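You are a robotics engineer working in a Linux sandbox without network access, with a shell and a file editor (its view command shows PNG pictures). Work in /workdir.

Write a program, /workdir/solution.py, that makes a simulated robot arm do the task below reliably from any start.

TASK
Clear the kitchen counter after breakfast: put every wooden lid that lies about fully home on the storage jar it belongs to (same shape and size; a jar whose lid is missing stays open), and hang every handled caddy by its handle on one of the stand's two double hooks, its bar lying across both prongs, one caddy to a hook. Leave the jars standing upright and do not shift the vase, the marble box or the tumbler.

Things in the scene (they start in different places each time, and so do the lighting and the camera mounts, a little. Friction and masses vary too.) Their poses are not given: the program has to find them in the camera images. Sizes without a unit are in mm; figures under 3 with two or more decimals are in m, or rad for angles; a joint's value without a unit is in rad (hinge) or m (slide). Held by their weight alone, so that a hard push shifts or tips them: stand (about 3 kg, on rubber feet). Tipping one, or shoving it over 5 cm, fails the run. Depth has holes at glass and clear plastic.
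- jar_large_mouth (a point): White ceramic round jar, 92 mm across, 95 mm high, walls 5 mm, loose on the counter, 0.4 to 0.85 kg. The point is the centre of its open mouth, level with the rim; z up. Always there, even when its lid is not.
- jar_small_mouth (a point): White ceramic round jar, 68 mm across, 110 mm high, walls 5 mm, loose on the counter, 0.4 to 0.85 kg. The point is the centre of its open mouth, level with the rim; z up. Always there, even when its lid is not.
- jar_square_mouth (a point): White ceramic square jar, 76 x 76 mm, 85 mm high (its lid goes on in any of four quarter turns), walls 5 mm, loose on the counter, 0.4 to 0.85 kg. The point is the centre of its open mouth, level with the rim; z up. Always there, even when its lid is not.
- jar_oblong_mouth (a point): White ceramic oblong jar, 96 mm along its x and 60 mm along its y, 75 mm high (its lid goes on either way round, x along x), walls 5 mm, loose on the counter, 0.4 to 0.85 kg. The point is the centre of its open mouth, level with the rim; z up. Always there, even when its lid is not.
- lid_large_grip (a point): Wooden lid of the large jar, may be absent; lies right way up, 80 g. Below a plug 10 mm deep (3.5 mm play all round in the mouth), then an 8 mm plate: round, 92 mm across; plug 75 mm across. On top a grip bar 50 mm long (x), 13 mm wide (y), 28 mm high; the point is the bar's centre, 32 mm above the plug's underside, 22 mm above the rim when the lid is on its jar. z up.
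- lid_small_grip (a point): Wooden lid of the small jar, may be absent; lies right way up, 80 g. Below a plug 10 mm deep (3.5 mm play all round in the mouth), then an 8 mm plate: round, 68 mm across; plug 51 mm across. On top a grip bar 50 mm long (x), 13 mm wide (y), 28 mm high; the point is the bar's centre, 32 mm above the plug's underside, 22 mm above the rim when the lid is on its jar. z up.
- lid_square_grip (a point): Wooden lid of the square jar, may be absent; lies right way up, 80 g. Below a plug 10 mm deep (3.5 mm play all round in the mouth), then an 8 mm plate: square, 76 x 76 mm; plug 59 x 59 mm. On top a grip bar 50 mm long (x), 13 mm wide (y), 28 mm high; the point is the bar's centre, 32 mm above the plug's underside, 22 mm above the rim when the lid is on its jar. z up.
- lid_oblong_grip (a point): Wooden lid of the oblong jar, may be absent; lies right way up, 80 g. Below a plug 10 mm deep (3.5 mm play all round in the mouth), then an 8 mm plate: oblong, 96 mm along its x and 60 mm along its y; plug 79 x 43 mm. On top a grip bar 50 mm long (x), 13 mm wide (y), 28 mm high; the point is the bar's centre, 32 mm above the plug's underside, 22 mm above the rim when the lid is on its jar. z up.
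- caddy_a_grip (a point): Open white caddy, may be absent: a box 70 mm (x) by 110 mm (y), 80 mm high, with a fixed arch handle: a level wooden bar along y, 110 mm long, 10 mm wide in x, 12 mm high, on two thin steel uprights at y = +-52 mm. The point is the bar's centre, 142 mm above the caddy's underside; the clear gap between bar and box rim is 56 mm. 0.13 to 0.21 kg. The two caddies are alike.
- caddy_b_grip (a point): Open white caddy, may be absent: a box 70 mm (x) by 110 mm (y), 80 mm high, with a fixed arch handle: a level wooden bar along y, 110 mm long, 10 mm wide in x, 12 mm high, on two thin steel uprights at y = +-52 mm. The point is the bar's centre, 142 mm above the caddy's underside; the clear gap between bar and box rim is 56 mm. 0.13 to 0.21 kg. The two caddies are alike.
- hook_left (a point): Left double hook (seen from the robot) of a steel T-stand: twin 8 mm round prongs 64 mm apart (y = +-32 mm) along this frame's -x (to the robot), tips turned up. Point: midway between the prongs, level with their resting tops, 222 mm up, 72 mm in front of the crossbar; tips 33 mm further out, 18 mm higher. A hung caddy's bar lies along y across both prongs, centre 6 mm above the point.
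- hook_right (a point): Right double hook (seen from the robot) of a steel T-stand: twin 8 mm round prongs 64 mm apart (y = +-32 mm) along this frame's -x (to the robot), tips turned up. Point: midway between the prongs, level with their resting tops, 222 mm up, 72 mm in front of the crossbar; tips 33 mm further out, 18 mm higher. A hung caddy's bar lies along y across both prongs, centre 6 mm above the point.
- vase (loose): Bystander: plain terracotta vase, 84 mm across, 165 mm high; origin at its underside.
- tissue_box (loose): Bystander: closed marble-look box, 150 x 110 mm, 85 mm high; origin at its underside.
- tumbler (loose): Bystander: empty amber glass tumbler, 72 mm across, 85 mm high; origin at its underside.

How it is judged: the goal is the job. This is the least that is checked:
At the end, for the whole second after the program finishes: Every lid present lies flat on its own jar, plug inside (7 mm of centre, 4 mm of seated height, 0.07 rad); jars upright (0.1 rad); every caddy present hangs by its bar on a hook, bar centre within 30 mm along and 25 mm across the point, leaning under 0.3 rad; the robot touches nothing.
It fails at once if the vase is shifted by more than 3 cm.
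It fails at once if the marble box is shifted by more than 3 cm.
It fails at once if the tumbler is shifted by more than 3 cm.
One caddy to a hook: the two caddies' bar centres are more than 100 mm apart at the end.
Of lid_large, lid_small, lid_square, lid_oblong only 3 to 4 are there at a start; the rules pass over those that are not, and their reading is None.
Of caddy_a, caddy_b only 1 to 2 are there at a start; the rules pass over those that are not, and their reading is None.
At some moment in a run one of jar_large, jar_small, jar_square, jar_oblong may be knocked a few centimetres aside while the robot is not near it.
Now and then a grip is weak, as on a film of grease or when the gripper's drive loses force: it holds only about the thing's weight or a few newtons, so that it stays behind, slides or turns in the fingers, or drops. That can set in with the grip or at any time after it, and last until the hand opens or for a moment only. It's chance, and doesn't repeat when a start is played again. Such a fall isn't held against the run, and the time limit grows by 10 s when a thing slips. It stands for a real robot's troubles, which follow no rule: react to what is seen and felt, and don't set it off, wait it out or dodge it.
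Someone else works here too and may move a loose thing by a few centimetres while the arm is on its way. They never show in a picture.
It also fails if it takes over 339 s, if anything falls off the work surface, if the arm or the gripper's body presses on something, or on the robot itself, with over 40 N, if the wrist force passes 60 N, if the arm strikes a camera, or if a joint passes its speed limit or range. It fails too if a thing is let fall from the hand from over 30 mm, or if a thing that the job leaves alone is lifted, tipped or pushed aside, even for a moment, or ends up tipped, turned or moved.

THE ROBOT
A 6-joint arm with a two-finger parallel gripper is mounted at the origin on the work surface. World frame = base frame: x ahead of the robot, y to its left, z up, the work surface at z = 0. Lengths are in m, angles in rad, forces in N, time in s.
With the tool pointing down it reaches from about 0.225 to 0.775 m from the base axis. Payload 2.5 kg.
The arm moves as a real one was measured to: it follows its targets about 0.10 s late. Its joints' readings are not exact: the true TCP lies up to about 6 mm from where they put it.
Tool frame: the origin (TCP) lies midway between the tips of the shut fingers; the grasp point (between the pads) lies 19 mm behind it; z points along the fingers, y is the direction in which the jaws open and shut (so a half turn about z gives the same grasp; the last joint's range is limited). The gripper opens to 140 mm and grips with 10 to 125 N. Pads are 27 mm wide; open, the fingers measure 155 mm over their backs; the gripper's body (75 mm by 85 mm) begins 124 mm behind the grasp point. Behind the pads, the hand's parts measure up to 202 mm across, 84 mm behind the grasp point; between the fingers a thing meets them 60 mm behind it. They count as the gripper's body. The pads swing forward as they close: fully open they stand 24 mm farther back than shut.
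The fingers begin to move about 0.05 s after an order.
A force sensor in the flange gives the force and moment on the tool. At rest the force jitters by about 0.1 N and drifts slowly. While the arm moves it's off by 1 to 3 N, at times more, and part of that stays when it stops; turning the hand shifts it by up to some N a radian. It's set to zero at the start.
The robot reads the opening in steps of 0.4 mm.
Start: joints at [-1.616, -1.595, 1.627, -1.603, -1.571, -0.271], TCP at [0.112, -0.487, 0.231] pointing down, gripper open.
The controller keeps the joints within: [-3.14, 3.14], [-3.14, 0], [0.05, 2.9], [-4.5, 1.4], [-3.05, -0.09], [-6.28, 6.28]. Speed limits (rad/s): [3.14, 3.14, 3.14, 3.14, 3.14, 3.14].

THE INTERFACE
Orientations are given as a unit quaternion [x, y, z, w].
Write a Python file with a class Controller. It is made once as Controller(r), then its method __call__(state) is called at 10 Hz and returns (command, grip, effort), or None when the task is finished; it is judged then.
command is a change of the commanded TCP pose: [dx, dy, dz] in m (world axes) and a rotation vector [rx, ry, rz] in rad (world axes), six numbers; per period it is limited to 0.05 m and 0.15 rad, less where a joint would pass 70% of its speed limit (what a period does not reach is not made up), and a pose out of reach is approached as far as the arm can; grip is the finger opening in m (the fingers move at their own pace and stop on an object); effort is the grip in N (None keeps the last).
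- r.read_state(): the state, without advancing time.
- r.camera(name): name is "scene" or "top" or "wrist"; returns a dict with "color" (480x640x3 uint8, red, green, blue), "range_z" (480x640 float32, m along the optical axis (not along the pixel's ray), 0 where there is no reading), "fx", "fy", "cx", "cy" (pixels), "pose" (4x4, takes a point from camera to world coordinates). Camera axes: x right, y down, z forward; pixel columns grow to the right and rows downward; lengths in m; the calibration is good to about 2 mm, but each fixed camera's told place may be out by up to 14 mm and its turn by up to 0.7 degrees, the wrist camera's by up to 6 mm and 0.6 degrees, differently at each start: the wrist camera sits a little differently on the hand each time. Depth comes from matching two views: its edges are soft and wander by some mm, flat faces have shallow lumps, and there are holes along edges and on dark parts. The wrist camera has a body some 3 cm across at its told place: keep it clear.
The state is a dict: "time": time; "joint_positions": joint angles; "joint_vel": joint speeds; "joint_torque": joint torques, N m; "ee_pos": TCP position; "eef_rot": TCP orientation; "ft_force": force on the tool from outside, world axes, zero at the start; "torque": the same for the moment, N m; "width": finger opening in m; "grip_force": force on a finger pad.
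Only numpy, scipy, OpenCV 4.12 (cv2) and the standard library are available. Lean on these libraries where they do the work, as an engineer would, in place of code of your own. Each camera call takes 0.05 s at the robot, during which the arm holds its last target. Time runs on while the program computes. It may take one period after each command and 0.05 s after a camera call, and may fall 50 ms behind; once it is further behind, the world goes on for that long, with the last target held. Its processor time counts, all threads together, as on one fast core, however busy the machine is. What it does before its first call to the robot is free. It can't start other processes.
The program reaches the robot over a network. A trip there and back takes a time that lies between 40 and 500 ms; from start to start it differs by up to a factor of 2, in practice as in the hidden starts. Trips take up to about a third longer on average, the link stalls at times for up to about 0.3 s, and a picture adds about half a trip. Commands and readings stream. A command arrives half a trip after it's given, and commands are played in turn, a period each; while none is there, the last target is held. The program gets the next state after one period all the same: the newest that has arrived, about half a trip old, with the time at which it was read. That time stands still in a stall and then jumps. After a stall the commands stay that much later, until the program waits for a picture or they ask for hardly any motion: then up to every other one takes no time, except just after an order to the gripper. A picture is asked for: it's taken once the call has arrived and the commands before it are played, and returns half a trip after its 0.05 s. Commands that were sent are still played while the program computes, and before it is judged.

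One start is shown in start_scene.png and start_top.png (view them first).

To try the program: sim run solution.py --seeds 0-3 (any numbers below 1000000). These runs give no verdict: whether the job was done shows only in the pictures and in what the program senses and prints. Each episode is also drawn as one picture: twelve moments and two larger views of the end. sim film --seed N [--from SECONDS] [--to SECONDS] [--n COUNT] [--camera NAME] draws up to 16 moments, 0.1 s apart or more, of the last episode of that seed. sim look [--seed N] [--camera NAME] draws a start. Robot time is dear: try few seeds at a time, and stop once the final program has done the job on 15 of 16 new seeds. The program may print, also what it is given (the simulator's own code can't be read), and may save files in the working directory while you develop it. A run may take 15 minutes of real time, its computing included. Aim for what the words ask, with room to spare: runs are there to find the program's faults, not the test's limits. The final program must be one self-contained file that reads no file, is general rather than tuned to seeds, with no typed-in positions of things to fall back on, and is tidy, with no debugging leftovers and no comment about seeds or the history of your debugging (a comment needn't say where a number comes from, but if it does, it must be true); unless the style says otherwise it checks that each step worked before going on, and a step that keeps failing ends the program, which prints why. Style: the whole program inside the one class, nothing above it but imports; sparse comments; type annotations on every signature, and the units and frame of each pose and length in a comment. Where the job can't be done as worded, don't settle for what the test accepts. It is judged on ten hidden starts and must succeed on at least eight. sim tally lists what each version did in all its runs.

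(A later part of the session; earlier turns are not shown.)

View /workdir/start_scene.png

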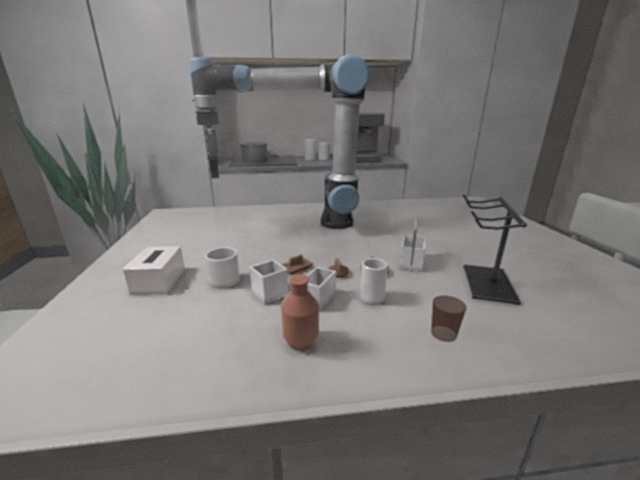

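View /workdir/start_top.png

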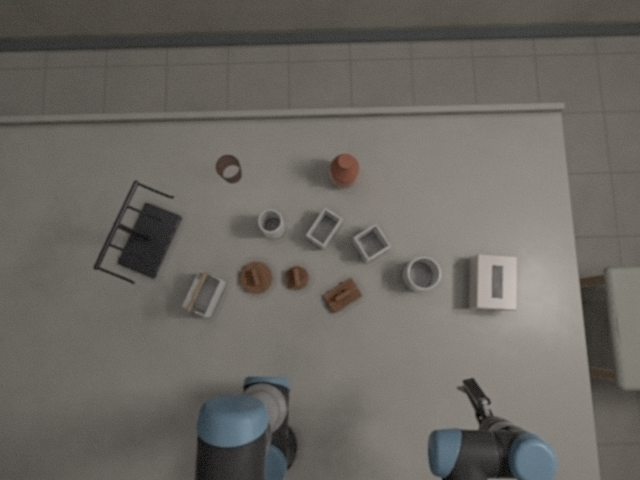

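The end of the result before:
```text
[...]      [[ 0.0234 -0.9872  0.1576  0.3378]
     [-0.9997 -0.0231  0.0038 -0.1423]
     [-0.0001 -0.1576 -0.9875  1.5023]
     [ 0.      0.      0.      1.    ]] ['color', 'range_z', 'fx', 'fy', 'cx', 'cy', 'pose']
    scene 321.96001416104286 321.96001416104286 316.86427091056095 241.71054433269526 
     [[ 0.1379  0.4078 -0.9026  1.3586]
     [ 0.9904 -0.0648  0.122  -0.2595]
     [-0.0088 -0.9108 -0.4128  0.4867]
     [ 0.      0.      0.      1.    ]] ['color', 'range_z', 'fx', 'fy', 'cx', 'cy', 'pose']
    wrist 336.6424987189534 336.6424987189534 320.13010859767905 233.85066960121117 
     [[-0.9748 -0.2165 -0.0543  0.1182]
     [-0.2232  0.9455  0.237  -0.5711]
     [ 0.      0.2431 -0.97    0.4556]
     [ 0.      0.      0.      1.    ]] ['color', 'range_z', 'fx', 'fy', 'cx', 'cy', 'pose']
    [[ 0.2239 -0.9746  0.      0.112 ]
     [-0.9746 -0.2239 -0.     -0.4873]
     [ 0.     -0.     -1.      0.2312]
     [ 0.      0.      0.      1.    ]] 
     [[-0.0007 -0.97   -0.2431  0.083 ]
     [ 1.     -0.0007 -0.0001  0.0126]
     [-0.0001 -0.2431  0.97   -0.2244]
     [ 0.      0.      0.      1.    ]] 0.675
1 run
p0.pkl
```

```bash
cd /workdir; cat > u.py <<'E'
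import numpy as np, cv2, pickle
np.set_printoptions(precision=4,suppress=True,linewidth=160)
def cloud(c):
    v,u=np.mgrid[:480,:640]; z=c['range_z']
    P=np.stack([(u-c['cx'])/c['fx']*z,(v-c['cy'])/c['fy']*z,z],-1)@c['pose'][:3,:3].T+c['pose'][:3,3]
    P[z<=0]=np.nan
    return P
def hm(c,lo=-0.02,hi=0.25):
    P=cloud(c); h=np.nan_to_num((P[...,2]-lo)/(hi-lo)).clip(0,1)
    im=cv2.applyColorMap((h*255).astype(np.uint8),cv2.COLORMAP_TURBO); im[np.isnan(P[...,2])]=0
    return im
def bgr(c): return c['color'][...,::-1].copy()
E
python3 -c "
from u import *
d=pickle.load(open('data/p0.pkl','rb'))
c=d['top']
a=np.vstack([bgr(c)[130:360,60:540],hm(c)[130:360,60:540]])
a=cv2.resize(a,None,fx=3,fy=3,interpolation=cv2.INTER_NEAREST)
cv2.imwrite('m.png',a)
cv2.imwrite('m2.png',np.vstack([np.hstack([bgr(d[n]),hm(d[n])]) for n in ('scene','wrist')]))
P=cloud(c);print(P[130:400:30,20:560:60,2])
P=cloud(d['wrist']);print(P[10:400:40,120:560:60,2])
"
```

View /workdir/m.png

View /workdir/m2.png

```text
[[ 0.0016  0.0001  0.002   0.      0.0043  0.0045  0.0059  0.0052  0.0065]
 [-0.003  -0.004   0.0012 -0.0064 -0.0027  0.0033  0.0063  0.0191  0.0025]
 [-0.0037 -0.0013     nan -0.0022  0.0057  0.0135  0.0071  0.0066  0.0099]
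 [ 0.0015  0.0022  0.0679  0.0013  0.0572  0.0658  0.0068  0.0059  0.0077]
 [ 0.0011 -0.0054  0.0338  0.001   0.0028 -0.0033  0.0069  0.0076  0.0112]
 [-0.0079 -0.0047 -0.0048     nan  0.0201  0.0038  0.0142  0.0083  0.096 ]
 [-0.0092  0.0044  0.1281  0.0064  0.0031  0.0097  0.0501  0.0098  0.0304]
 [-0.0026 -0.0032 -0.0037  0.0031  0.0106  0.0054  0.0104  0.0029  0.0118]
 [ 0.002   0.0005  0.0026  0.0062  0.217   0.009   0.0127  0.0066  0.0103]]
[[ 0.008  -0.0031 -0.0031 -0.0047 -0.0053 -0.0059 -0.0088 -0.008 ]
 [ 0.0179 -0.0025 -0.0033 -0.0052 -0.0042 -0.003  -0.0066 -0.0087]
 [ 0.0216 -0.0009 -0.0026 -0.0039 -0.0044 -0.0049 -0.005  -0.0059]
 [-0.0019 -0.0009 -0.0004 -0.0029 -0.0034 -0.0034 -0.0046 -0.0051]
 [-0.0005  0.0003 -0.0029 -0.0038 -0.0025 -0.0041 -0.0056 -0.0038]
 [ 0.0004  0.0001 -0.0012 -0.0002 -0.0038 -0.0021 -0.0025 -0.005 ]
 [ 0.0022  0.0011 -0.0006 -0.0013 -0.0008 -0.0036 -0.0033 -0.0044]
 [ 0.0201  0.2705  0.0006 -0.0013 -0.0025  0.2756 -0.0021 -0.0024]
 [ 0.3359  0.0012  0.0015  0.0004 -0.0015 -0.0027  0.3367  0.3369]
 [ 0.3607  0.0024  0.0029  0.0017 -0.0011  0.3605  0.3433  0.361 ]]
```

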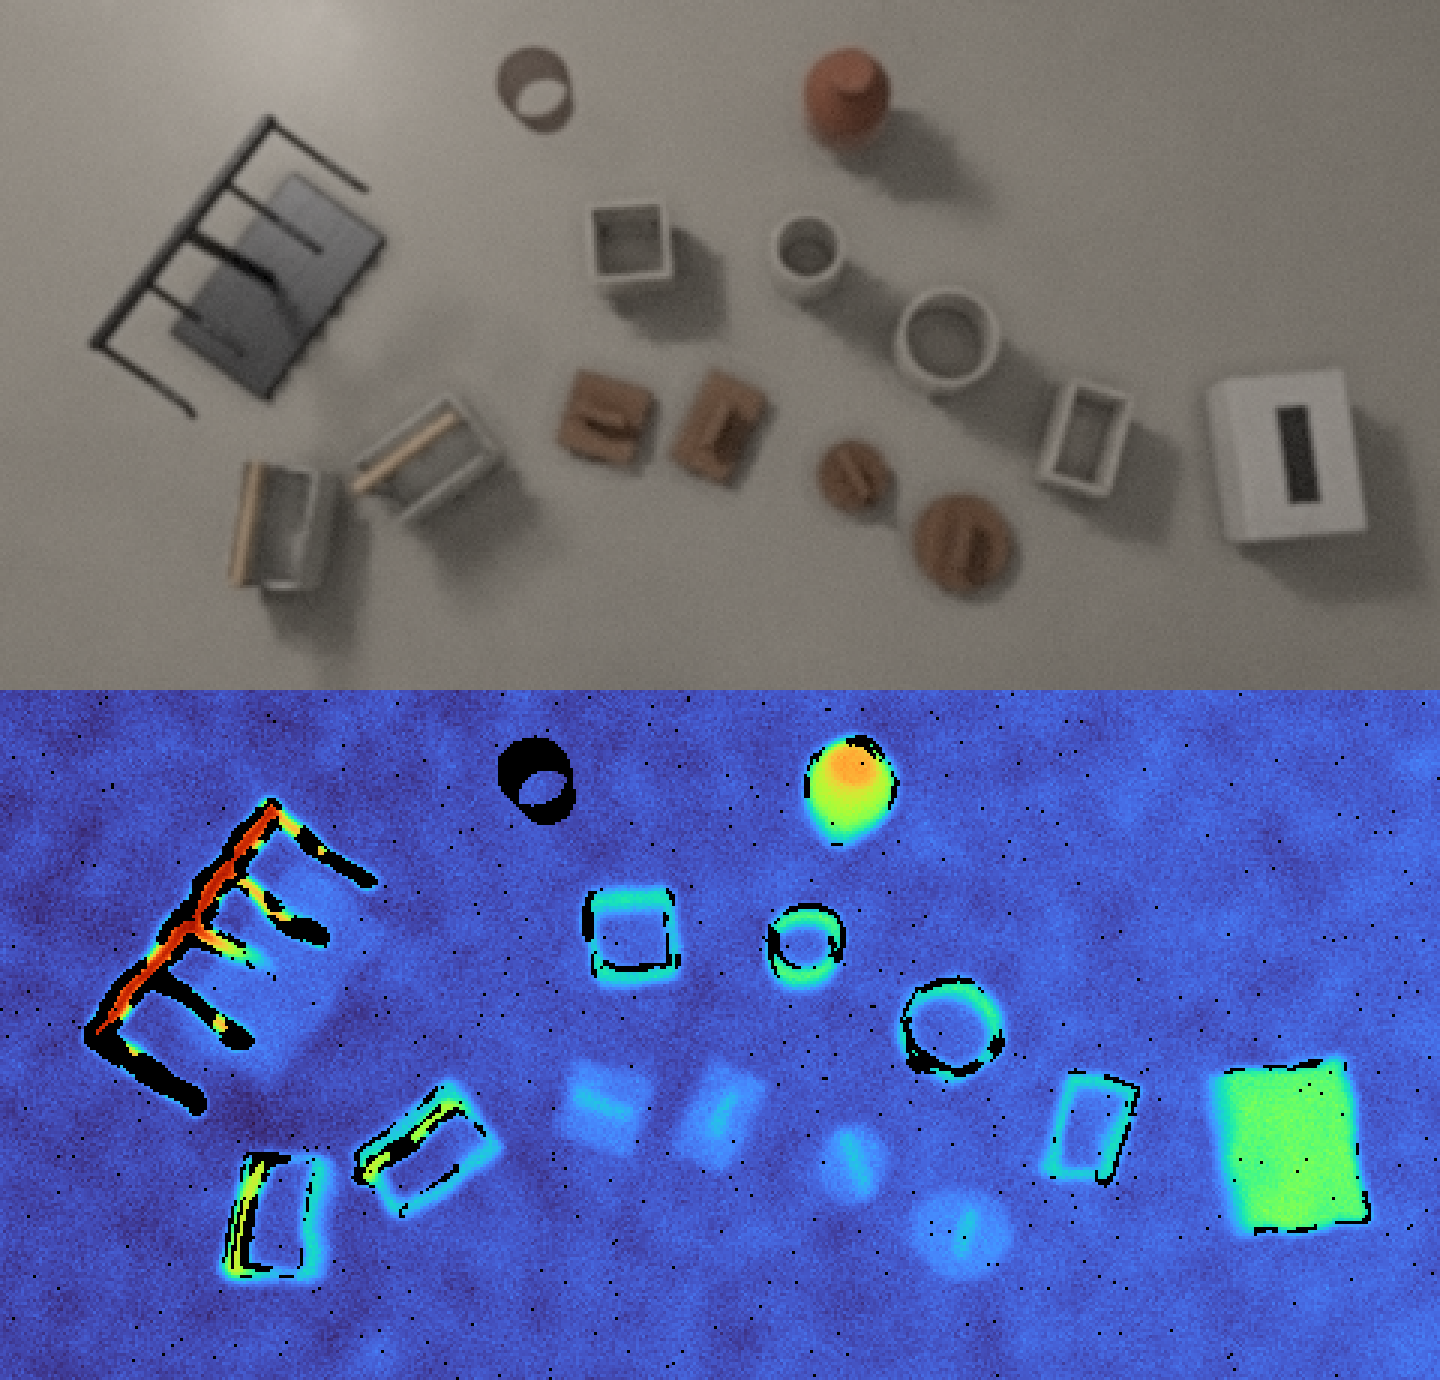

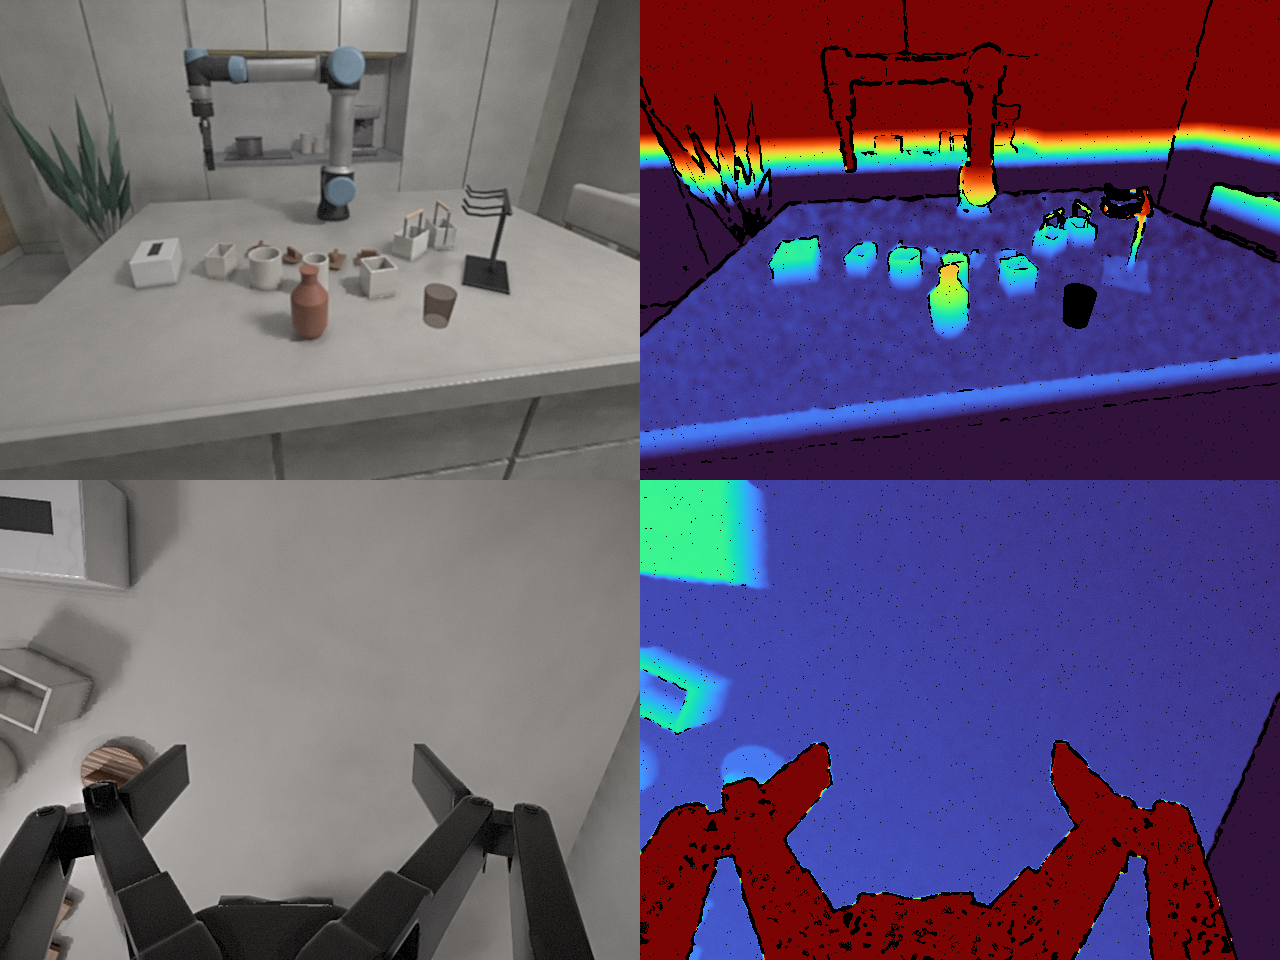

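```bash
cd /workdir; python3 -c "
from u import *
d=pickle.load(open('data/p0.pkl','rb'))
c=d['top']
def bp(u,v,z):
    u=u/3+60;v=v/3+130
    r=c['pose'][:3,:3]@[(u-c['cx'])/c['fx'],(v-c['cy'])/c['fy'],1];o=c['pose'][:3,3]
    p=o+r*(z-o[2])/r[2];return p,round(np.hypot(*p[:2]),3)
for n,a in dict(jsq=(628,243,.085),jsm=(806,247,.11),jl=(945,338,.095),job=(1085,438,.075),lsq=(607,418,.018),lob=(720,427,.018),lsm=(853,477,.018),ll=(960,540,.018),ca=(245,522,.148),cb=(405,452,.148),s1=(270,120,.235),s2=(95,345,.235),t1=(367,190,.24),t2=(322,252,.24),t3=(243,355,.24),t4=(195,414,.24),vase=(850,70,.165),tum=(540,100,0),box=(1290,455,.085)).items(): print(n,*bp(*a))
"
```

```text
jsq [ 0.6251 -0.0085  0.085 ] 0.625
jsm [ 0.6201 -0.176   0.11  ] 0.645
jl [ 0.5401 -0.307   0.095 ] 0.621
job [ 0.4519 -0.4402  0.075 ] 0.631
lsq [0.465  0.0117 0.018 ] 0.465
lob [ 0.4588 -0.0982  0.018 ] 0.469
lsm [ 0.4136 -0.2279  0.018 ] 0.472
ll [ 0.3558 -0.3313  0.018 ] 0.486
ca [0.3552 0.3119 0.148 ] 0.473
cb [0.4196 0.1753 0.148 ] 0.455
s1 [0.6947 0.2874 0.235 ] 0.752
s2 [0.4974 0.4192 0.235 ] 0.65
t1 [0.6342 0.1992 0.24  ] 0.665
t2 [0.5799 0.2336 0.24  ] 0.625
t3 [0.4913 0.2932 0.24  ] 0.572
t4 [0.4413 0.3291 0.24  ] 0.55
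vase [ 0.7736 -0.2115  0.165 ] 0.802
tum [0.7883 0.0944 0.    ] 0.794
box [ 0.4398 -0.6273  0.085 ] 0.766
```

```bash
cd /workdir; cat > probe1.py <<'E'
import numpy as np, pickle
from scipy.spatial.transform import Rotation as R
class Controller:
    def __init__(s,r):
        s.r=r; st=r.read_state(); s.st=st
        M=R.from_quat(st['eef_rot']).as_matrix()
        s.p=st['ee_pos'].copy(); s.yaw=np.arctan2(M[1,0],M[0,0]); s.g=0.14; s.e=20
        s.gen=s.main(); s.d={}; s.log=[]
    def __call__(s,st):
        s.st=st; s.log.append((st,s.p.copy(),s.yaw,s.g))
        c=next(s.gen,None)
        if c is None:
            pickle.dump((s.d,s.log),open('data/p1.pkl','wb')); return None
        return c,s.g,s.e
    def wait(s,n):
        for _ in range(n): yield np.zeros(6)
    def move(s,p,yaw,v=0.25):
        p=np.array(p,float);p0=s.p.copy();y0=s.yaw
        n=int(max(np.linalg.norm(p-p0)/v*10,abs(yaw-y0)/0.085,3))+1
        for i in range(1,n+1):
            f=(1-np.cos(np.pi*i/n))/2
            q=p0+f*(p-p0);y=y0+f*(yaw-y0)
            c=np.r_[q-s.p,0,0,y-s.yaw];s.p=q;s.yaw=y
            yield c
    def snap(s,n,cams=('wrist',)):
        yield from s.wait(4)
        for k in cams:
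            c=s.r.camera(k);c['cmd']=(s.p.copy(),s.yaw);c['st']=s.r.read_state();s.d[n if k=='wrist' else n+k]=c
    def view(s,n,xy,z,dy=0,off=0.07):
        y=np.arctan2(xy[1],xy[0])+dy
        yield from s.move([xy[0]-off*np.cos(y),xy[1]-off*np.sin(y),z],y)
        yield from s.snap(n)
    def main(s):
        yield from s.snap('start')
        yield from s.view('job',(.452,-.44),.17)
        yield from s.view('jl',(.54,-.307),.17)
        yield from s.view('jsm',(.62,-.176),.17)
        yield from s.view('jsq',(.625,-.008),.17)
        yield from s.view('lsq',(.465,.012),.15)
        yield from s.view('lsq2',(.465,.012),.07,0,0.03)
        yield from s.view('lob',(.459,-.098),.12,-1.57,0.0)
        yield from s.view('lob2',(.459,-.098),.12,0,0.0)
        yield from s.view('lob3',(.459,-.098),.12,1.57,0.0)
        yield from s.view('lsm',(.414,-.228),.12)
        yield from s.view('wide',(.5,0.0),.33)
        yield from s.view('stand',(.56,.29),.33)
        yield from s.view('stand2',(.56,.29),.30,1.57,0.03)
        yield from s.view('ca',(.355,.312),.26,0.5)
        yield from s.view('cb',(.42,.175),.19,0.3,0.03)
        yield from s.view('lsq3',(.465,.012),.19,1.25,0)
        s.g=0.05
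        yield from s.move([.465,.012,.07],s.yaw)
        yield from s.snap('half')
        s.g=0.0
        yield from s.wait(8)
        yield from s.snap('shut',('wrist','scene'))
E
sim run probe1.py --seeds 3; python3 -c "
from u import *
d,log=pickle.load(open('data/p1.pkl','rb'))
k=list(d);print(k)
for n,c in d.items(): print(n,c['cmd'][0],c['st']['ee_pos']-c['cmd'][0],c['st']['time'],c['st']['ft_force'],c['st']['width'])
for j,ks in enumerate([k[1:7],k[7:13],k[13:19]]):
  cv2.imwrite(f'm{j}.png',np.vstack([np.hstack([f(d[n]) for n in ks[i:i+3]]) for i in (0,3) for f in (bgr,hm)]))
"
```

View /workdir/m0.png

View /workdir/m1.png

View /workdir/m2.png

```text
seed 3: ran (34.42 s, 0.08 s of it while the program computed)
  peaks (forces smoothed over 0.04 s; joint_speed as a share of its limit): {'wrist_N': 2.58, 'joint_speed': 0.62}; upsets: ['lid_large was moved 25 mm at 1.3 s']
seed 3 drawn, picture: /workdir/pics/film_2_3.png
1 run
['start', 'job', 'jl', 'jsm', 'jsq', 'lsq', 'lsq2', 'lob', 'lob2', 'lob3', 'lsm', 'wide', 'stand', 'stand2', 'ca', 'cb', 'lsq3', 'half', 'shut', 'shutscene']
start [ 0.112  -0.4873  0.2312] [-0.  0.  0.] 0.5917 [-0.0665  0.0118  0.0063] 0.13986
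job [ 0.4018 -0.3912  0.17  ] [-0. -0.  0.] 2.55 [-1.578   0.0782 -0.2897] 0.13986
jl [ 0.4791 -0.2724  0.17  ] [-0.  0.  0.] 3.7917 [-1.4921 -0.3139 -0.347 ] 0.13986
jsm [ 0.5527 -0.1569  0.17  ] [-0.  0.  0.] 5.05 [-2.2075  0.0916 -0.4688] 0.13986
jsq [ 0.555  -0.0071  0.17  ] [-0. -0. -0.] 6.2917 [-2.1584 -0.1402 -0.4579] 0.13986
lsq [0.395  0.0102 0.15  ] [-0.  0.  0.] 7.6917 [-2.0914 -0.1956 -0.5704] 0.13986
lsq2 [0.435  0.0112 0.07  ] [-0. -0. -0.] 8.7417 [-2.4364  0.1194 -0.2986] 0.13986
lob [ 0.459 -0.098  0.12 ] [-0. -0.  0.] 11.6083 [ 0.2239 -0.349  -0.6215] 0.13986
lob2 [ 0.459 -0.098  0.12 ] [-0. -0.  0.] 14.15 [-1.9648  0.6245 -0.488 ] 0.13986
lob3 [ 0.459 -0.098  0.12 ] [-0.  0. -0.] 16.7083 [-2.9587 -1.7065 -0.3386] 0.13986
lsm [ 0.3527 -0.1942  0.12  ] [-0. -0. -0.] 19.5583 [-1.1115  0.5576 -0.138 ] 0.13986
wide [0.43 0.   0.33] [-0. -0.  0.] 21.4167 [-2.28   -0.2821 -0.5904] 0.13986
stand [0.4978 0.2578 0.33  ] [-0.  0. -0.] 23.1833 [-2.447  -0.7916 -0.081 ] 0.13986
stand2 [0.5738 0.2633 0.3   ] [-0.  0.  0.] 25.725 [-2.4773 -2.8784 -0.3137] 0.13986
ca [0.331  0.2462 0.26  ] [-0. -0.  0.] 27.3833 [-2.1483 -1.659  -0.2176] 0.13986
cb [0.397  0.1558 0.19  ] [ 0. -0.  0.] 28.7333 [-2.6741 -0.5075 -0.1213] 0.13986
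lsq3 [0.465 0.012 0.19 ] [-0. -0.  0.] 30.125 [-3.0447 -1.3832 -0.1031] 0.13986
half [0.465 0.012 0.07 ] [-0.  0.  0.] 31.275 [-2.6556 -1.8203  0.3566] 0.049896
shut [0.465 0.012 0.07 ] [-0. -0.  0.] 32.7167 [-2.895  -1.7234  0.2061] 0.0
shutscene [0.465 0.012 0.07 ] [-0. -0.  0.] 32.9667 [-2.5965 -1.7632  0.1421] 0.0
```

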